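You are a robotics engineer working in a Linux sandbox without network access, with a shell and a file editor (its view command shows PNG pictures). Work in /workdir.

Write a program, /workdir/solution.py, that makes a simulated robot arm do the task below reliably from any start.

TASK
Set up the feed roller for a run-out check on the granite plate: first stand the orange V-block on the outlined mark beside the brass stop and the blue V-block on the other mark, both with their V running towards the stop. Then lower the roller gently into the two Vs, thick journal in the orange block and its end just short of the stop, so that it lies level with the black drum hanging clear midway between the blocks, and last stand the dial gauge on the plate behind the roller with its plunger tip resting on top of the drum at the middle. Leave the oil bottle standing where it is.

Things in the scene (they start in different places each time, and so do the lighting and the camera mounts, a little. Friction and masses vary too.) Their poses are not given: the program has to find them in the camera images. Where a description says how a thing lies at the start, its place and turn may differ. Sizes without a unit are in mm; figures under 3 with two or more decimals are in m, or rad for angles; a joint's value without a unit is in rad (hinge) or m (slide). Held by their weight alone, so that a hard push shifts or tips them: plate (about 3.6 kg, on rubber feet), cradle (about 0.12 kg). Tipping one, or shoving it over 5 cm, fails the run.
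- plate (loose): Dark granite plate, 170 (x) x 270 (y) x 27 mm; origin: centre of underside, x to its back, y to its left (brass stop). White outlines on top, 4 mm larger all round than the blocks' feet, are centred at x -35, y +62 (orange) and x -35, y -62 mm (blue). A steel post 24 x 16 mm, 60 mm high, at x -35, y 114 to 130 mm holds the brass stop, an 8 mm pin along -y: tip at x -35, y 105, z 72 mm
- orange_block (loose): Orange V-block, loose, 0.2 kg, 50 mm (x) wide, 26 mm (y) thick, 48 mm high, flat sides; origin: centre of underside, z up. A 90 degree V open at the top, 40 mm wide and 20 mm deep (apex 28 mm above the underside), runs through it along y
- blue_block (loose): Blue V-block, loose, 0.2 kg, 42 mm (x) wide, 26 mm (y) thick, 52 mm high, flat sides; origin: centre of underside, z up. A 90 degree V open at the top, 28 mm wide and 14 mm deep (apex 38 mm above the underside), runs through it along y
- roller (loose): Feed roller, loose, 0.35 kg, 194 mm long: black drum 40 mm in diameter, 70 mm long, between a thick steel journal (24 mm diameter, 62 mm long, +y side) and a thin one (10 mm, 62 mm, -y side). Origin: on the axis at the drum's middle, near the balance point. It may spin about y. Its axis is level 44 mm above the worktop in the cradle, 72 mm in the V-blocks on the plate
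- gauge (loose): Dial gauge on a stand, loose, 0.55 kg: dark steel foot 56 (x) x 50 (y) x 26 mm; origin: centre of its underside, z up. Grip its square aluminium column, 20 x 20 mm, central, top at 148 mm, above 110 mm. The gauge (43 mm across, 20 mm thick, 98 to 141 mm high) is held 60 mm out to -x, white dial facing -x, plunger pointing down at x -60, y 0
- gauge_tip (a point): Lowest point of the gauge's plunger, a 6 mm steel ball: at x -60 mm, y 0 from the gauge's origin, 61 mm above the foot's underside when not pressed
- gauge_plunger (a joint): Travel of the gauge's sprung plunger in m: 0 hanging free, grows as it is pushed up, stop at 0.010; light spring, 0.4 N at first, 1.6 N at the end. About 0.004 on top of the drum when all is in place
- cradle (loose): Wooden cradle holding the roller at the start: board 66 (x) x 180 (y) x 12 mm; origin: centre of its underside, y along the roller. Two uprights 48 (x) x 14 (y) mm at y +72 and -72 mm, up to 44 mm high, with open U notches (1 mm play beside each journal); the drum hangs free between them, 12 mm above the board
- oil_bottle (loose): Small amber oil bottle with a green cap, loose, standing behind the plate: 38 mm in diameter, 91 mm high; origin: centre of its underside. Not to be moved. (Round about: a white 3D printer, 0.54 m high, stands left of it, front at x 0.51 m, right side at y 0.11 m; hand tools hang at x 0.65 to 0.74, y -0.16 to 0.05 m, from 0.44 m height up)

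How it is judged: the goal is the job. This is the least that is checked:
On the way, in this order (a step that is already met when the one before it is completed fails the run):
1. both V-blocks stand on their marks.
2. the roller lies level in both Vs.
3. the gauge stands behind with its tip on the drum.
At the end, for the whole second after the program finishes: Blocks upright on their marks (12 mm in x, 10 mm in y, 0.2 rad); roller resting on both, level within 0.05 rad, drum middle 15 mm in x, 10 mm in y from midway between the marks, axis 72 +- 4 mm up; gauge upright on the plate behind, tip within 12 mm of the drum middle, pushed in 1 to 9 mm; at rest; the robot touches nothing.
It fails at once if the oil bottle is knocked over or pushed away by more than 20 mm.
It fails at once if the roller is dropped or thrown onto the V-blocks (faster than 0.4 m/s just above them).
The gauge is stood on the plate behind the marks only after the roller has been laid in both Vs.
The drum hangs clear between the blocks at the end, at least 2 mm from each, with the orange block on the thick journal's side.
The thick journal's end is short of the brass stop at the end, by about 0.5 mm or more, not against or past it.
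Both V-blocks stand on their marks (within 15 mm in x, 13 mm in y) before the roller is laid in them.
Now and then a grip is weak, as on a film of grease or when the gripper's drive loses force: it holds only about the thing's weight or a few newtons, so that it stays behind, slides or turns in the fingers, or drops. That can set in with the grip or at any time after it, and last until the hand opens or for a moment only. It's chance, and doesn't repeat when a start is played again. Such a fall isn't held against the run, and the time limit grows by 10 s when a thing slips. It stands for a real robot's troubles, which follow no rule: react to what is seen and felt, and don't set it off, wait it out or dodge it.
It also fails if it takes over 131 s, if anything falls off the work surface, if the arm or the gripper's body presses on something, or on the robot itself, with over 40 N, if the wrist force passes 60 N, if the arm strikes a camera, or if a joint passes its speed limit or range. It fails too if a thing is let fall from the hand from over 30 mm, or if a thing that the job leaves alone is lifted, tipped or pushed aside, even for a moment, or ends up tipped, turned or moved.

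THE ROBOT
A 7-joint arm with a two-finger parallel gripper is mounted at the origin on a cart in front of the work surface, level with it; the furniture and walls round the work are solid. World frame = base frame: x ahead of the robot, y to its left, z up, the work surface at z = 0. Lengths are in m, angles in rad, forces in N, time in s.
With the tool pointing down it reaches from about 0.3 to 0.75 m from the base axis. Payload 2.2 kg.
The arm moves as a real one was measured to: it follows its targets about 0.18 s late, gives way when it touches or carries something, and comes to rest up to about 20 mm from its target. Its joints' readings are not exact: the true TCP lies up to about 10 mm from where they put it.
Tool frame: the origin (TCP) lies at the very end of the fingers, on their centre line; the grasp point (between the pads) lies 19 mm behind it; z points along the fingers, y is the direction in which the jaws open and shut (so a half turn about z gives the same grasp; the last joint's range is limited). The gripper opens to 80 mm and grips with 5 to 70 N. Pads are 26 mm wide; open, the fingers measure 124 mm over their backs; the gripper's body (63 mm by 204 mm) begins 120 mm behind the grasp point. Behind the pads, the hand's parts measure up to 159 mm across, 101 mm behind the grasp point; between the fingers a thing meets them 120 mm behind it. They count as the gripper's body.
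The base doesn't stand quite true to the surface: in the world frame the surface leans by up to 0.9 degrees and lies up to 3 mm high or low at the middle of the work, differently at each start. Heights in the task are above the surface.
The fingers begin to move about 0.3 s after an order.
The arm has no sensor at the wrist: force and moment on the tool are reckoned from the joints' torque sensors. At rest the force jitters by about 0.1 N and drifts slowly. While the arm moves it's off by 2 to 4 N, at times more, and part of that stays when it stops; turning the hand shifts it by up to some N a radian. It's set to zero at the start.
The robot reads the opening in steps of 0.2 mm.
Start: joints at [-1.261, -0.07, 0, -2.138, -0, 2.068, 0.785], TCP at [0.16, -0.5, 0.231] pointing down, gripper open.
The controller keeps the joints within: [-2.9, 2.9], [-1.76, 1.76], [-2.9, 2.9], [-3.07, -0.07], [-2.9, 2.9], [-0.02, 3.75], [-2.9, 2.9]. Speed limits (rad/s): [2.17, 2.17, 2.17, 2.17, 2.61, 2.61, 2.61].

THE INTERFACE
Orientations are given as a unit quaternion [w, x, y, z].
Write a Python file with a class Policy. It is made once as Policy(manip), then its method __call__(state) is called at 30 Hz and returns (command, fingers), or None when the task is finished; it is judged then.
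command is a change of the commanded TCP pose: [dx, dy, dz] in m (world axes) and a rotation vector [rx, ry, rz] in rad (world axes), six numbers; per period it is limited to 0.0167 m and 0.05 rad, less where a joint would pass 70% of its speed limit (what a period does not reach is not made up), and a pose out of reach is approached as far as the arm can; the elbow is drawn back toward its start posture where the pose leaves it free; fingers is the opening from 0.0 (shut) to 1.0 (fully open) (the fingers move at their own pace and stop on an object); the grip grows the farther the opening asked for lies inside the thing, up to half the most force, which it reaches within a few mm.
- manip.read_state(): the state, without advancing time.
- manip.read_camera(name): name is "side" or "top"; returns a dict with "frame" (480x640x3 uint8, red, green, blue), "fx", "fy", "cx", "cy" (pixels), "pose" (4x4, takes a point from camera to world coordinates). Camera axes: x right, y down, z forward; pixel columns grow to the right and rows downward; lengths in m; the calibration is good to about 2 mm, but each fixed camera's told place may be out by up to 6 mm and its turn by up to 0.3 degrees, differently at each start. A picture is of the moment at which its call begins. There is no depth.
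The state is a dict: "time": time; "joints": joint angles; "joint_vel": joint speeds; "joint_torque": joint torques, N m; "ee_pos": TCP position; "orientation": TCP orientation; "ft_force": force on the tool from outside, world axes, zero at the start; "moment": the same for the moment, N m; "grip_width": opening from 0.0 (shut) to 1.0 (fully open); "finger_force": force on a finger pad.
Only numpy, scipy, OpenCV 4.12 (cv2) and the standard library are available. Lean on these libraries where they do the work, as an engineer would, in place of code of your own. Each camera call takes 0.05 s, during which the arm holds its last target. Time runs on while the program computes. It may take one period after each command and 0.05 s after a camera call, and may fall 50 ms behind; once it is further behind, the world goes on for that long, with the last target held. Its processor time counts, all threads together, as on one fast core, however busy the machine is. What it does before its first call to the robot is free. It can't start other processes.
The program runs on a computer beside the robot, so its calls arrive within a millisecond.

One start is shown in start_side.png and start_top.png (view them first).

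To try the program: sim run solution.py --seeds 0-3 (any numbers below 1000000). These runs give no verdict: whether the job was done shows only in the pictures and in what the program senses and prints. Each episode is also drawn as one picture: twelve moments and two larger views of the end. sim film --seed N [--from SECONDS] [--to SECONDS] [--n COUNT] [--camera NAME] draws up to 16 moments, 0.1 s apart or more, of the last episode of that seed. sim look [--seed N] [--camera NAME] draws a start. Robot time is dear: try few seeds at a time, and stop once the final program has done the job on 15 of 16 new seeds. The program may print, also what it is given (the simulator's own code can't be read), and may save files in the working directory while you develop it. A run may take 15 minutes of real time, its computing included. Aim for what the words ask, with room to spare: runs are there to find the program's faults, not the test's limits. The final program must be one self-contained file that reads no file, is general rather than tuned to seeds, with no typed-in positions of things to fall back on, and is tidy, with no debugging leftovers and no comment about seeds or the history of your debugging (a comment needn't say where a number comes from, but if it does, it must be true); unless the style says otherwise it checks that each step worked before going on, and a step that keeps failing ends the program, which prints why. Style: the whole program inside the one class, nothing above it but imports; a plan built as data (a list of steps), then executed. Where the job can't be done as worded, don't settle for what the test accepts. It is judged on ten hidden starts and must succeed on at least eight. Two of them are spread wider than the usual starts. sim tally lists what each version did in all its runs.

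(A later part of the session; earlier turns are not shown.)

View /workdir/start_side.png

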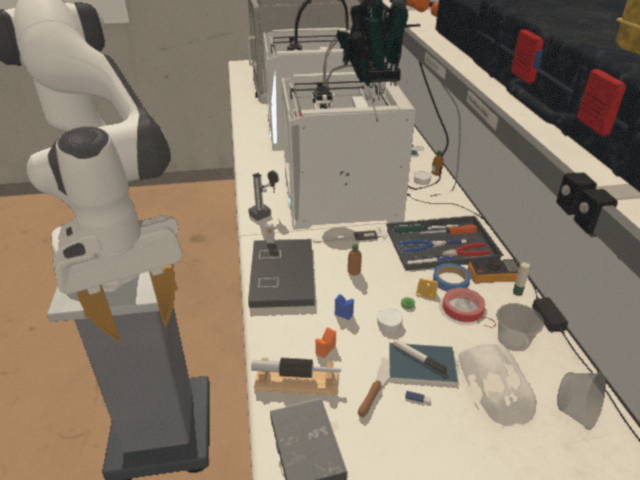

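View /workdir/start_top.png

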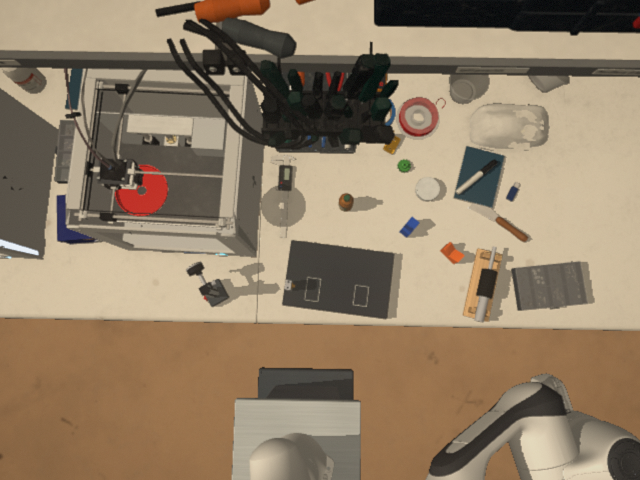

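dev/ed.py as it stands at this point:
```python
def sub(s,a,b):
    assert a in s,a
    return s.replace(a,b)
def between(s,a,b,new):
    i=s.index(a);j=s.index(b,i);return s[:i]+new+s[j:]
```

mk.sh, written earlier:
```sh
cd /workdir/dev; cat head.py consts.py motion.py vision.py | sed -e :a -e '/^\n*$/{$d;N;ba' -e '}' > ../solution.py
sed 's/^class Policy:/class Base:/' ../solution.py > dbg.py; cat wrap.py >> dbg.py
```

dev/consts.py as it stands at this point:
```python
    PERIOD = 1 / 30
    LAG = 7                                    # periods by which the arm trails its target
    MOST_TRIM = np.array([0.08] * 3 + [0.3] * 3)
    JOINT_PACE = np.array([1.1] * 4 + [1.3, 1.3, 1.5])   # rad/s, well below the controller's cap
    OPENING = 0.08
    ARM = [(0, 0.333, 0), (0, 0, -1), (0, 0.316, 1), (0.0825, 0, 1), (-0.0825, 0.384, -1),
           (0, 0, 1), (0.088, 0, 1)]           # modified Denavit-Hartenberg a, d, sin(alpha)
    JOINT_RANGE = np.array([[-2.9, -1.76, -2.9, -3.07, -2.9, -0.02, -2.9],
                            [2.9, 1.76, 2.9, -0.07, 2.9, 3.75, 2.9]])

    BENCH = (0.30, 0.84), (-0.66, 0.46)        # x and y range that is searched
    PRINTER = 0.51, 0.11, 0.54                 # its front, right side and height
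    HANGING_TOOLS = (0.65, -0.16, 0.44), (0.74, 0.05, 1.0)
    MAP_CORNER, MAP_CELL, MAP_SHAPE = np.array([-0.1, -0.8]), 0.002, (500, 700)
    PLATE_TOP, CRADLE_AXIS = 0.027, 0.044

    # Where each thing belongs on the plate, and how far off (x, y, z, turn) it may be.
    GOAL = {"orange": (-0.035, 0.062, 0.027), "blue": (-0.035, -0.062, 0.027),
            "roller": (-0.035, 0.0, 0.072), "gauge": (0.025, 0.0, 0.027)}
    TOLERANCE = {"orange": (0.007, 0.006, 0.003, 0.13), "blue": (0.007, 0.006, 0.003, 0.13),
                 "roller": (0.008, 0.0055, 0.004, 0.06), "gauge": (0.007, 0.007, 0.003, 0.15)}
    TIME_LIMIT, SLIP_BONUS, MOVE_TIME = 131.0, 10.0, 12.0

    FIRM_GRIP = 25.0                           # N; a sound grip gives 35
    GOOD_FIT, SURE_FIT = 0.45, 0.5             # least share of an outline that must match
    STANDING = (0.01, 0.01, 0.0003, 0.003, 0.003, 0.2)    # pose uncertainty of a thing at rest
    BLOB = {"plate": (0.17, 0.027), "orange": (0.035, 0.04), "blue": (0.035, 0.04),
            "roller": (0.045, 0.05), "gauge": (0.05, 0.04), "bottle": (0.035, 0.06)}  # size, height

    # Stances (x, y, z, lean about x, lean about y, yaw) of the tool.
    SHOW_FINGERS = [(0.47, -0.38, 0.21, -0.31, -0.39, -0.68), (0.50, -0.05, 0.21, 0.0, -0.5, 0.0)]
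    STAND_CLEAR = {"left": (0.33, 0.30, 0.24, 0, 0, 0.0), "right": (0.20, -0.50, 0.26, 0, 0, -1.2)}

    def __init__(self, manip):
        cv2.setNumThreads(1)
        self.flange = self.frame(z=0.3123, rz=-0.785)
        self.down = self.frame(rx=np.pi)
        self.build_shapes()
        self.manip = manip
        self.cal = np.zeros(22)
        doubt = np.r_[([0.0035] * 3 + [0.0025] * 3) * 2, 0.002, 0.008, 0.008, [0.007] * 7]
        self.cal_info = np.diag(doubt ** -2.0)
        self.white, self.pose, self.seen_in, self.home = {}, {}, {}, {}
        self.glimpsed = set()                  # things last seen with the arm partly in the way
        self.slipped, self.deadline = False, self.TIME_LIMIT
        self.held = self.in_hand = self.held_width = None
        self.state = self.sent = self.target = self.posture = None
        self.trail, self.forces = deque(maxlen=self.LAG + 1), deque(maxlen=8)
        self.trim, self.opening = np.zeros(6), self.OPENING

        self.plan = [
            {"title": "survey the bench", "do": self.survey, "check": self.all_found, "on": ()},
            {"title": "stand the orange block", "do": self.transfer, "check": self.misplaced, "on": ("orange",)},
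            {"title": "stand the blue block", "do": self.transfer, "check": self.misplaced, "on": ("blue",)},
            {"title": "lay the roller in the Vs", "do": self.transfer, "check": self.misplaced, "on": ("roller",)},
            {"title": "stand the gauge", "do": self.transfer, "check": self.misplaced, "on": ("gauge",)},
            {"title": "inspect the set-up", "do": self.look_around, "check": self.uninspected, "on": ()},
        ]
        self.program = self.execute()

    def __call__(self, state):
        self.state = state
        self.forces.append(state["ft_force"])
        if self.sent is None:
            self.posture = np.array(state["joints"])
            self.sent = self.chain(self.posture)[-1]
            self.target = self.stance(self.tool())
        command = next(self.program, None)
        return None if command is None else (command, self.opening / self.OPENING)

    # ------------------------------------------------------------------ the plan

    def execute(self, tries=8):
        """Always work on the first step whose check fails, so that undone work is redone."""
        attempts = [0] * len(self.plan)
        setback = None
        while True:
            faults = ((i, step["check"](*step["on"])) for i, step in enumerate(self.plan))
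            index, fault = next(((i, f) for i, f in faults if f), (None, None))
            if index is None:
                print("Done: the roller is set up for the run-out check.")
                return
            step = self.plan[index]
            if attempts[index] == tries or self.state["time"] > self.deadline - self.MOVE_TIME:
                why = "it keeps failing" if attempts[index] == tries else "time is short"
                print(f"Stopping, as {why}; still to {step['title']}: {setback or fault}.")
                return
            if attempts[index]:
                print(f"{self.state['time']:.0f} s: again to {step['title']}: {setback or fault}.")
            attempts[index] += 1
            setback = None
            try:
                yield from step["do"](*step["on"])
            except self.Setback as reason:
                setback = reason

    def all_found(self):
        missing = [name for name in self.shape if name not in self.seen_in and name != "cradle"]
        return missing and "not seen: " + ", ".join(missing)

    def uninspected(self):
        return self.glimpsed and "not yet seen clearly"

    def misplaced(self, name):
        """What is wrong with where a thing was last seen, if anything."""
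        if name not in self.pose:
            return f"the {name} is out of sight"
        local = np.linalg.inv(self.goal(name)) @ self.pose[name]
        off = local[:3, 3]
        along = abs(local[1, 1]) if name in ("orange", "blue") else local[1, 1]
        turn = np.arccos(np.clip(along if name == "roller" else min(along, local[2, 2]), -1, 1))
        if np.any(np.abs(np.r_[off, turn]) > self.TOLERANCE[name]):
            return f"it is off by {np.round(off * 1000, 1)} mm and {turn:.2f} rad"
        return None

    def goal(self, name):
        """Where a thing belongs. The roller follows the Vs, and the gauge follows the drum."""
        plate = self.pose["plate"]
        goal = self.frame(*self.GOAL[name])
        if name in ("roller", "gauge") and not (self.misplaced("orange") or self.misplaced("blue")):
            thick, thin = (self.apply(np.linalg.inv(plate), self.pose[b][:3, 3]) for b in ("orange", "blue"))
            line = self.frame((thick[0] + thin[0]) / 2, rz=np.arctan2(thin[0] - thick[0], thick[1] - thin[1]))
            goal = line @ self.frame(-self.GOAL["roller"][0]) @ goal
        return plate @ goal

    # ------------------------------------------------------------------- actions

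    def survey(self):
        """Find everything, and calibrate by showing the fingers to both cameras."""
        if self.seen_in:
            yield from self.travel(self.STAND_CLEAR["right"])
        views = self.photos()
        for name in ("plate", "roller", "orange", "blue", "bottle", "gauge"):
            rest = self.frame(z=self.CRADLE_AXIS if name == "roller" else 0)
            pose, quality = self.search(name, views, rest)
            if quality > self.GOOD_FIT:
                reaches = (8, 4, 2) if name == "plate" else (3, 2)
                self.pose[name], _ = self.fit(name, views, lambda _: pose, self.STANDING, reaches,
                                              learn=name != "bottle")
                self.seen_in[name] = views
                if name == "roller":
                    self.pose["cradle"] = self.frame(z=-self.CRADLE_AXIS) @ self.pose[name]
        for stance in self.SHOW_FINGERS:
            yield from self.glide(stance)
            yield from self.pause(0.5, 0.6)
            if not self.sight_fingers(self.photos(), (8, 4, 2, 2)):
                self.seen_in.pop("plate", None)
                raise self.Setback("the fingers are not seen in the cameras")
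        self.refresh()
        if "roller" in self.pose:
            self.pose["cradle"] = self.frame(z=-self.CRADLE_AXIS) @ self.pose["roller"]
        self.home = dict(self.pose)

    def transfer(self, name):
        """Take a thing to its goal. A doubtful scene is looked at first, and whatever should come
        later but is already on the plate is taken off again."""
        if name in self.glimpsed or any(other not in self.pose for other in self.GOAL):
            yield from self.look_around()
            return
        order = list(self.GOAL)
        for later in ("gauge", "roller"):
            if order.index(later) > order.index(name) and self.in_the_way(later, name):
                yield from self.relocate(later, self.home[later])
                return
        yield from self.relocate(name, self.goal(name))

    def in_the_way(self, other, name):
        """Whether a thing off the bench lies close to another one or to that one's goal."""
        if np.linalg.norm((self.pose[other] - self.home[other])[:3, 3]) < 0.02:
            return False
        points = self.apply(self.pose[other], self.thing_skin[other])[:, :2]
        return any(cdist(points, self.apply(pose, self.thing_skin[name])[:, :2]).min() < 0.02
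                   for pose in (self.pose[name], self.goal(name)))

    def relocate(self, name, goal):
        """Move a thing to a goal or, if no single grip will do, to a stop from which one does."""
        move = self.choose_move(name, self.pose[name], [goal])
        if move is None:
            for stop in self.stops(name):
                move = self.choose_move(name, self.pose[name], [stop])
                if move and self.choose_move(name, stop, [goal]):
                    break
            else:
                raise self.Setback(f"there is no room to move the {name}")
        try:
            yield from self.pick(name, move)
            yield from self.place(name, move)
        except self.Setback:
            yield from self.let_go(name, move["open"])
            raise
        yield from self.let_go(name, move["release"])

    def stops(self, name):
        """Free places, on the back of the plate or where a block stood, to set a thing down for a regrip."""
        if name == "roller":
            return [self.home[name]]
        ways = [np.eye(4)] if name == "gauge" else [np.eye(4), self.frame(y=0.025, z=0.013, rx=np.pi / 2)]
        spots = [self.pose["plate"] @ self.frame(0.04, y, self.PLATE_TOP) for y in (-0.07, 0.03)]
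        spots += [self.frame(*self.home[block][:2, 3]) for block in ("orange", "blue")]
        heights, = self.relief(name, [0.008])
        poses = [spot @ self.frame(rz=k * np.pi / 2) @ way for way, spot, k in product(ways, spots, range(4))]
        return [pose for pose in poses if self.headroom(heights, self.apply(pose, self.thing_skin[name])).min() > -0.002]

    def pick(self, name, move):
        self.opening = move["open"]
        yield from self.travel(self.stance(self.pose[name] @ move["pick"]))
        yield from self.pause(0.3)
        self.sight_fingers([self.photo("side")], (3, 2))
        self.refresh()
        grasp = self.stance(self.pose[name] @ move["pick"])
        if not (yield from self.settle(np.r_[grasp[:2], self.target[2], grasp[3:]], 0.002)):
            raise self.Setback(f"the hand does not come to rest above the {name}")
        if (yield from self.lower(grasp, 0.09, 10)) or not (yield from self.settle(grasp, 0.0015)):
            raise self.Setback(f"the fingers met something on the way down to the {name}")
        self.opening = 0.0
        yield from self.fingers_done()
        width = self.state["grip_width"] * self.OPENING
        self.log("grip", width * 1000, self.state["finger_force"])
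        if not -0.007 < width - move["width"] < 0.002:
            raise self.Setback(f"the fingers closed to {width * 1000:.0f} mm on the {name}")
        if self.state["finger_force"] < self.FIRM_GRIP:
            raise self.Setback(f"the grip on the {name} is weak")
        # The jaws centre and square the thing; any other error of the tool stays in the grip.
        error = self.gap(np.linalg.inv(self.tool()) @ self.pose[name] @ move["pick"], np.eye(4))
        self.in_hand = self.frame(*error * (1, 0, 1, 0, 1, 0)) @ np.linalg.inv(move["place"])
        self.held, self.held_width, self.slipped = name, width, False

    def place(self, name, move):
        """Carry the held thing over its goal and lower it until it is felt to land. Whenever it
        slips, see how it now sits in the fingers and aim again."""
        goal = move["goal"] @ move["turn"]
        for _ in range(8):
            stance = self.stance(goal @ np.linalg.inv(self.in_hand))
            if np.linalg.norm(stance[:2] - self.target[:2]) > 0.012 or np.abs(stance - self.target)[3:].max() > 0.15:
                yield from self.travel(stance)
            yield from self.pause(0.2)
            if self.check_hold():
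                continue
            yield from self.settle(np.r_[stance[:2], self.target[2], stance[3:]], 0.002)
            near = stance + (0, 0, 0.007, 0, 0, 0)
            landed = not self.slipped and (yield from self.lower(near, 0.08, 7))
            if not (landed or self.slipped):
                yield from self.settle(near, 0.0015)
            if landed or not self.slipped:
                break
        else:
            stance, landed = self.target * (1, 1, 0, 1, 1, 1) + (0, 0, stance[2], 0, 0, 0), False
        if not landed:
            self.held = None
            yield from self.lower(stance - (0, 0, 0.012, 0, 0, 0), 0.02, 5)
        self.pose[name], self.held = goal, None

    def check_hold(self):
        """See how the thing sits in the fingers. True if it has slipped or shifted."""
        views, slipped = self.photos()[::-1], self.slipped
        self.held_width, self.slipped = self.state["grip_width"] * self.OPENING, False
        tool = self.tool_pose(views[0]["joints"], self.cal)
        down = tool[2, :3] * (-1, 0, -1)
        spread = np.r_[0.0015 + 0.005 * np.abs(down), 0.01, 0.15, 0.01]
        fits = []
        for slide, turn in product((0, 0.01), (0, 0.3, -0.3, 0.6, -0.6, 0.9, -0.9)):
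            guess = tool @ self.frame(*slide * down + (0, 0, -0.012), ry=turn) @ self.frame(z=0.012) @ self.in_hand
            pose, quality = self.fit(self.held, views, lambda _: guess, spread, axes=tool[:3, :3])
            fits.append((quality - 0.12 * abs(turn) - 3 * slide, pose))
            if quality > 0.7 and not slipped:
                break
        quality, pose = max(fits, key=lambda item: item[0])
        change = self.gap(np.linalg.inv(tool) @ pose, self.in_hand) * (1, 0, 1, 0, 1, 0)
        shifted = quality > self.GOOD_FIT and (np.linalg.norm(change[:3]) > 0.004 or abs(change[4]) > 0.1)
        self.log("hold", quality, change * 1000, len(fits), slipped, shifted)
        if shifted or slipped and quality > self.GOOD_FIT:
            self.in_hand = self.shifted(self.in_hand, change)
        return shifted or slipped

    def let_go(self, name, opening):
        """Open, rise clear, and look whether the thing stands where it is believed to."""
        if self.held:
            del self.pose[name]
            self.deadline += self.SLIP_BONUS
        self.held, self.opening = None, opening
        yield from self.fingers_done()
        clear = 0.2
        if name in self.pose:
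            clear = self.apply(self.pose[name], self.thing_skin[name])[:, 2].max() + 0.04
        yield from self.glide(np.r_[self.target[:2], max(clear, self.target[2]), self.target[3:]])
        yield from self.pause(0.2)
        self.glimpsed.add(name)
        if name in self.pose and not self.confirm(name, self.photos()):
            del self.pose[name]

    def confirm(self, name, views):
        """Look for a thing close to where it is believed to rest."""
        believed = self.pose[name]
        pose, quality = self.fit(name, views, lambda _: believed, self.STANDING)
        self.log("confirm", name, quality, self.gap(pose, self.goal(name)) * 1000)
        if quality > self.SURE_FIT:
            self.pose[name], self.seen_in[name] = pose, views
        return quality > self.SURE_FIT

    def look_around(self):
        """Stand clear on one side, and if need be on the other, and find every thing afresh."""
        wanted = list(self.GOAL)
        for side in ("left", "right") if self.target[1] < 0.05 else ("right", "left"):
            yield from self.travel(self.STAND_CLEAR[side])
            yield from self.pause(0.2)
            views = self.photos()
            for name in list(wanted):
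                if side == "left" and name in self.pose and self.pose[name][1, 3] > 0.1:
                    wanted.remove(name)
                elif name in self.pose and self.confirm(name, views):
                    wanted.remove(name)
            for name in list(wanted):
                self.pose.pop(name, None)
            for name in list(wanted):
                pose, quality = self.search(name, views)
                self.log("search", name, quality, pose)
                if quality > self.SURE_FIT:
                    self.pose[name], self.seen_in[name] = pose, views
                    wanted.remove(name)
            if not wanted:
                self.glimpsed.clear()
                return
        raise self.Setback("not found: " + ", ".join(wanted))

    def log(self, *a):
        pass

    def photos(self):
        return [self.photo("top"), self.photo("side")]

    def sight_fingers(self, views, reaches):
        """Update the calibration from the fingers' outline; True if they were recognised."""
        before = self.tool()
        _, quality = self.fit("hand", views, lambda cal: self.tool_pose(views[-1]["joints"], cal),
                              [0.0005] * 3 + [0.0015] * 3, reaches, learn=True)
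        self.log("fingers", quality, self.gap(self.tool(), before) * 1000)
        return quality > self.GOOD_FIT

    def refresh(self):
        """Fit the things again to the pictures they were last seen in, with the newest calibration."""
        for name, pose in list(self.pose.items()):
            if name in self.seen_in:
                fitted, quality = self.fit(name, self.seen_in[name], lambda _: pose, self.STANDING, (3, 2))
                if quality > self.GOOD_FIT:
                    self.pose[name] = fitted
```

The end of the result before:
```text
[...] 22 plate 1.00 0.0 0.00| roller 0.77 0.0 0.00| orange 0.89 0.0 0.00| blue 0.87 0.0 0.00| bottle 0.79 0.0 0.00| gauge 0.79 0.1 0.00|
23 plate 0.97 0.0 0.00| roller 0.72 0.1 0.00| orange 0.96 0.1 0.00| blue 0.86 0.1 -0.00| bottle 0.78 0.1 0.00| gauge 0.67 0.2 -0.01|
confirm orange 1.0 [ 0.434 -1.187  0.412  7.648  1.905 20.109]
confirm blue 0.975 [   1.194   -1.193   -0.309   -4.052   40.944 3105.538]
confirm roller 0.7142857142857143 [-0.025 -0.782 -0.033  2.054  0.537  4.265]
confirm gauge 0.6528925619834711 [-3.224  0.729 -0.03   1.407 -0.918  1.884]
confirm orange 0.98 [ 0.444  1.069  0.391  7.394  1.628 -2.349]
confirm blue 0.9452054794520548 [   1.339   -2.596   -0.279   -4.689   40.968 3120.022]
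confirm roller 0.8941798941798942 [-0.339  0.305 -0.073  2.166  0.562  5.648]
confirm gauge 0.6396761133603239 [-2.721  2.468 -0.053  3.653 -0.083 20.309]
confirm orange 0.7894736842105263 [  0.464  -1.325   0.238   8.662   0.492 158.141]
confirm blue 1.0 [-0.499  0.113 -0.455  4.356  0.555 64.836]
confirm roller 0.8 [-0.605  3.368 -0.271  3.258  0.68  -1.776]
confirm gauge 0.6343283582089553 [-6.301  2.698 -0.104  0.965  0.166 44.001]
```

```bash
cd /workdir/dev; python3 - <<'E'
from ed import *
s=open('consts.py').read()
s=between(s,"    def goal(","    # ---------",'''    def goal(self, name):
        """Where a thing belongs. The roller follows the Vs, and the gauge follows the drum."""
        plate, goal = self.pose["plate"], self.frame(*self.GOAL[name])

        def on_plate(other):
            return self.apply(np.linalg.inv(plate), self.pose[other][:3, 3])

        if name == "roller" and not (self.misplaced("orange") or self.misplaced("blue")):
            thick, thin = on_plate("orange"), on_plate("blue")
            goal = self.frame((thick[0] + thin[0]) / 2, *goal[1:3, 3],
                              rz=np.arctan2(thin[0] - thick[0], thick[1] - thin[1]))
        if name == "gauge" and not self.misplaced("roller"):
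            goal[:2, 3] += (on_plate("roller") - self.GOAL["roller"])[:2]
        return plate @ goal

''')
open('consts.py','w').write(s)
E
sh mk.sh; cd ..; sim run dev/dbg.py --seeds 2-5 > log1.txt; grep -v -e route -e ' settle' -e notouch -e fingers log1.txt
```

```text
seed 2: ran (64.48 s, 3.04 s of it while the program computed)
  peaks (forces smoothed over 0.04 s; joint_speed as a share of its limit): {'wrist_N': 7.09, 'joint_speed': 0.53}
  printed:
    5.5 move orange 0.29 0.05 0.07 0.07 (array([ 0.418, -0.3  ,  0.012, -0.001,  0.   , -1.445]), array([ 0.451, -0.003,  0.039, -0.007,  0.   , -1.693]))
    10.8 grip 47.83 34.98
    13.3 hold 0.95 [  -0.05   -0.     -0.07    0.   -110.69   -0.  ] 1 False True
    13.6 hold 0.95 [-0.033 -0.     0.084  0.    -1.05  -0.   ] 1 False False
    16.8 touch 14.84
    18.4 confirm orange 0.95 [ 0.68 -0.09  0.16  4.15  0.14 -8.39]
    18.4 move blue 0.06 0.04 0.06 0.06 (array([ 0.524, -0.281,  0.012, -0.   ,  0.   , -1.565]), array([ 0.435, -0.126,  0.04 , -0.011,  0.   , -1.693]))
    22.9 grip 39.98 34.99
    24.9 hold 0.92 [ 0.02 -0.    1.27  0.    9.53 -0.  ] 1 False False
    27.6 touch 11.06
    29.2 confirm blue 1.0 [-0.27 -2.63 -0.22  2.17  0.41 29.35]
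    29.2 move roller 0.67 0.04 0.06 0.06 (array([ 0.486, -0.398,  0.024,  0.001,  0.004, -0.213]), array([ 0.443, -0.064,  0.053, -0.013,  0.   , -1.698]))
    34.9 grip 36.99 34.99
    38.1 hold 0.76 [ 0.08  0.    1.85 -0.    7.94 -0.  ] 1 False False
    40.9 touch 12.15
    42.5 confirm roller 0.76 [ -0.25  -2.62  -0.07   1.56   0.42 -10.12]
    42.5 move gauge 1.19 0.02 0.04 0.04 (array([ 0.396,  0.179,  0.117,  0.001, -0.005, -0.125]), array([ 0.502, -0.073,  0.145, -0.015, -0.   ,  3.02 ]))
    47.7 grip 17.75 35.0
    53.4 hold 0.68 [ 0.798  0.    -0.544 -0.    -0.153 -0.   ] 14 False False
    56.6 touch 11.21
    58.2 confirm gauge 0.67 [-2.38 -1.83 -0.11  1.6   0.87 54.11]
    63.0 confirm orange 0.92 [ 1.93 -0.32  0.2   8.4   1.66  0.78]
    63.0 confirm blue 0.9 [ 0.11 -0.87 -0.53  3.95  1.27 -8.33]
    63.0 confirm roller 0.88 [-0.555 -0.023 -0.147  2.661  0.832  0.067]
    63.0 confirm gauge 0.62 [-1.9  -2.51 -0.17  4.97  1.43 28.44]
    Done: the roller is set up for the run-out check.
    id 3370448
seed 3: ran (75.68 s, 3.89 s of it while the program computed)
  peaks (forces smoothed over 0.04 s; joint_speed as a share of its limit): {'wrist_N': 8.48, 'joint_speed': 0.57}
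  printed:
    5.5 move orange 0.42 0.05 0.07 0.07 (array([ 0.622, -0.29 ,  0.012, -0.001, -0.001,  0.382]), array([ 0.443, -0.078,  0.039, -0.003, -0.001,  1.595]))
    11.7 grip 48.02 35.0
    14.4 hold 0.9 [ 0.14 -0.   -1.29  0.   81.12  0.  ] 1 False False
    17.2 touch 11.18
    18.9 confirm orange 0.95 [  -0.15   -1.56    0.08   -2.97   10.34 3140.42]
    18.9 move blue 0.39 0.03 0.05 0.04 (array([ 0.554, -0.393,  0.012,  0.   , -0.004,  0.963]), array([ 0.446, -0.202,  0.039, -0.004, -0.001,  0.024]))
    24.6 grip 23.91 34.98
    27.0 hold 0.79 [-0.716 -0.    -1.135  0.    -3.877 -0.   ] 1 False False
    30.0 touch 10.99
    31.6 confirm blue 0.98 [-0.855 -0.451 -0.002  0.453  0.376  6.162]
    31.6 move roller 0.39 0.04 0.06 0.06 (array([ 0.489, -0.462,  0.025,  0.001,  0.002, -0.524]), array([ 0.444, -0.14 ,  0.053, -0.004, -0.001, -1.551]))
    36.5 grip 36.99 34.95
    39.3 hold 0.75 [ 0.03 -0.    0.21  0.   84.03  0.  ] 1 False False
    42.5 touch 11.96
    44.1 confirm roller 0.77 [ 0.075 -2.648  0.016  0.402  0.153  0.503]
    44.1 move gauge 1.54 0.02 0.04 0.04 (array([ 0.415,  0.193,  0.117,  0.   , -0.003,  0.088]), array([ 0.504, -0.141,  0.144, -0.005, -0.001, -1.546]))
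    49.3 grip 17.75 27.48
    49.4    FELT 18.31 18.24
    49.8    FELT 17.75 16.0
    49.9    FELT 16.81 15.97
    49.9    FELT 15.32 15.9
    55.3 confirm orange 0.93 [   0.11   -0.23    0.13   -3.81   10.9  3120.69]
    55.3 confirm blue 0.96 [-0.967  0.058 -0.025  1.406  0.579 -3.244]
    55.3 confirm roller 0.87 [-0.183 -1.736 -0.015  0.338  0.189  2.456]
    55.3 search gauge 0.81 [[-0.088 -0.996 -0.001  0.415]
     [ 0.996 -0.088 -0.     0.193]
     [ 0.    -0.001  1.     0.   ]
     [ 0.     0.     0.     1.   ]]
    55 s: again to stand the gauge: it is off by [-80.1 335.6 -25.2] mm and 1.63 rad.
    55.3 move gauge 1.48 0.02 0.04 0.04 (array([ 0.415,  0.193,  0.117,  0.   , -0.001,  0.088]), array([ 0.503, -0.14 ,  0.144, -0.005, -0.001, -1.546]))
    62.4 grip 17.56 35.0
    66.8 hold 0.73 [-0.444  0.     0.752 -0.    -3.485 -0.   ] 1 False False
    69.6 touch 11.97
    71.2 confirm gauge 0.69 [ -0.71  -1.8    0.02   0.06  -1.98 -17.1 ]
    74.1 confirm orange 0.92 [   0.11   -0.09    0.06   -4.57   10.06 3122.62]
    74.1 confirm blue 0.95 [-0.89   0.139 -0.084  2.373 -0.293 -2.421]
    74.1 confirm roller 0.85 [-0.319 -1.67  -0.06   0.007  0.177  3.937]
    74.1 confirm gauge 0.61 [ 0.054 -0.968  0.119  2.046 -0.992 -4.425]
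    Done: the roller is set up for the run-out check.
    id 3345703
seed 4: ran (60.93 s, 3.07 s of it while the program computed)
  peaks (forces smoothed over 0.04 s; joint_speed as a share of its limit): {'wrist_N': 7.78, 'joint_speed': 0.58}
  printed:
    5.6 move orange 3.37 0.03 0.05 0.03 (array([0.43 , 0.157, 0.019, 0.   , 0.001, 0.382]), array([ 0.441, -0.094,  0.046, -0.002,  0.002,  0.019]))
    9.9 grip 23.54 35.0
    12.3 hold 0.86 [-0.154 -0.    -1.627  0.    -1.469 -0.   ] 1 False False
    15.4 touch 12.39
    16.9 confirm orange 0.93 [-0.016  1.377  0.103  1.188 -0.442  2.386]
    16.9 move blue 0.29 0.03 0.05 0.04 (array([ 0.621, -0.269,  0.012, -0.002,  0.001,  0.67 ]), array([ 0.443, -0.218,  0.039, -0.003,  0.002,  0.019]))
    21.3 grip 23.91 35.19
    23.3 hold 0.82 [ 0.159 -0.    -2.044 -0.    -4.609  0.   ] 1 False False
    25.7 touch 11.48
    27.3 confirm blue 0.98 [-0.22  0.61 -0.01  0.63 -0.66 -9.54]
    27.3 move roller 0.97 0.04 0.07 0.06 (array([ 0.472, -0.472,  0.025,  0.173, -0.021, -0.115]), array([ 0.441, -0.156,  0.053, -0.003,  0.003, -1.554]))
    33.2 grip 35.87 34.99
    36.5 hold 0.76 [-0.14 -0.   -2.64  0.   59.64  0.  ] 1 False False
    40.3 touch 12.19
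    41.9 confirm roller 0.79 [-0.036 -0.05   0.027  0.747 -0.247 -3.409]
    41.9 move gauge 1.81 0.02 0.04 0.04 (array([ 0.485, -0.373,  0.117,  0.004,  0.009, -1.637]), array([ 0.501, -0.154,  0.144, -0.004,  0.003,  1.59 ]))
    45.6 grip 17.56 35.0
    51.3 hold 0.54 [-0.054 -0.    -1.148 -0.    -2.252  0.   ] 14 False False
    54.9 touch 12.34
    56.5 confirm gauge 0.61 [-1.13   2.268  0.061 -0.308 -1.184  2.831]
    59.4 confirm orange 0.92 [  0.7    0.84   0.24   2.53  -1.44 -11.27]
    59.4 confirm blue 0.92 [ 0.204  0.605 -0.041  1.681 -1.767 -0.325]
    59.4 confirm roller 0.88 [-0.813 -0.079  0.067  1.151 -0.45   0.499]
    59.4 confirm gauge 0.57 [  0.13   2.31   0.12   0.02  -2.77 -17.02]
    Done: the roller is set up for the run-out check.
    id 3693692
seed 5: ran (63.0 s, 3.4 s of it while the program computed)
  peaks (forces smoothed over 0.04 s; joint_speed as a share of its limit): {'wrist_N': 6.61, 'joint_speed': 0.67}
  printed:
    5.5 move orange 1.1 0.05 0.07 0.07 (array([ 0.39 ,  0.253,  0.012,  0.001,  0.001, -0.982]), array([ 0.515, -0.026,  0.039, -0.004,  0.   , -1.499]))
    10.8 grip 47.83 34.99
    13.7 hold 0.89 [ -0.11   0.    -1.15  -0.   -57.04   0.  ] 1 False False
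    15.9 touch 11.73
    17.6 confirm orange 0.95 [  0.58  -1.72   0.11   2.59  -0.37 -34.26]
    17.6 move blue 0.13 0.04 0.06 0.06 (array([ 0.398, -0.238,  0.012,  0.001, -0.   , -1.213]), array([ 0.525, -0.149,  0.04 , -0.006,  0.001, -1.499]))
    22.4 grip 39.98 34.99
    24.3 hold 0.89 [-0.14  0.    0.02  0.    8.66  0.  ] 1 False False
    26.4 touch 11.41
    28.1 confirm blue 0.95 [   0.47   -5.95   -0.14    1.66   -0.16 -120.98]
    28.1 move roller 0.74 0.04 0.06 0.06 (array([ 0.476, -0.371,  0.024,  0.001, -0.003,  0.154]), array([ 0.52 , -0.087,  0.053, -0.008,  0.001, -1.502]))
    33.5 grip 36.99 34.97
    36.8 hold 0.75 [-0.25  0.   -0.45 -0.   81.23 -0.  ] 1 False False
    39.3 touch 11.25
    40.9 confirm roller 0.83 [ 0.891 -2.804 -0.032  0.798 -0.292 -0.098]
    41 s: again to stand the blue block: it is off by [-0.1 -6.4 -0.3] mm and 0.12 rad.
    44.0 confirm orange 0.96 [ 0.14  0.58  0.17  4.9  -0.43  7.51]
    44.0 confirm blue 0.89 [  0.27  -1.63  -0.25   2.26   0.55 -45.14]
    44.0 confirm roller 0.87 [ 0.431 -1.344 -0.089  0.897 -0.33   0.093]
    44.0 confirm gauge 0.72 [  35.27 -197.02  -26.91   14.93    6.5  1472.66]
    44.0 move gauge 0.69 0.02 0.04 0.04 (array([ 0.616, -0.282,  0.117,  0.004,  0.005,  1.545]), array([ 0.581, -0.083,  0.144, -0.009,  0.001,  0.072]))
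    50.8 grip 17.75 34.99
    54.0 hold 0.51 [-2.   -0.    2.02 -0.   11.06 -0.  ] 14 False False
    57.1 touch 12.67
    58.8 confirm gauge 0.62 [ -2.42  -1.74  -0.02   0.8   -1.9  -50.6 ]
    61.5 confirm orange 0.96 [ 0.21  0.6   0.13  5.12  0.07 11.9 ]
    61.5 confirm blue 0.88 [  0.19  -1.34  -0.39   2.27   1.62 -37.44]
    61.5 confirm roller 0.84 [ 0.338 -1.339 -0.224  1.373 -0.708  2.643]
    61.5 confirm gauge 0.56 [-2.67 -2.03 -0.02  1.37 -3.17 26.52]
    Done: the roller is set up for the run-out check.
    id 3316307
seed 2 drawn, picture: /workdir/pics/film_33_2.png
seed 3 drawn, picture: /workdir/pics/film_33_3.png
seed 4 drawn, picture: /workdir/pics/film_33_4.png
seed 5 drawn, picture: /workdir/pics/film_33_5.png
4 run
```

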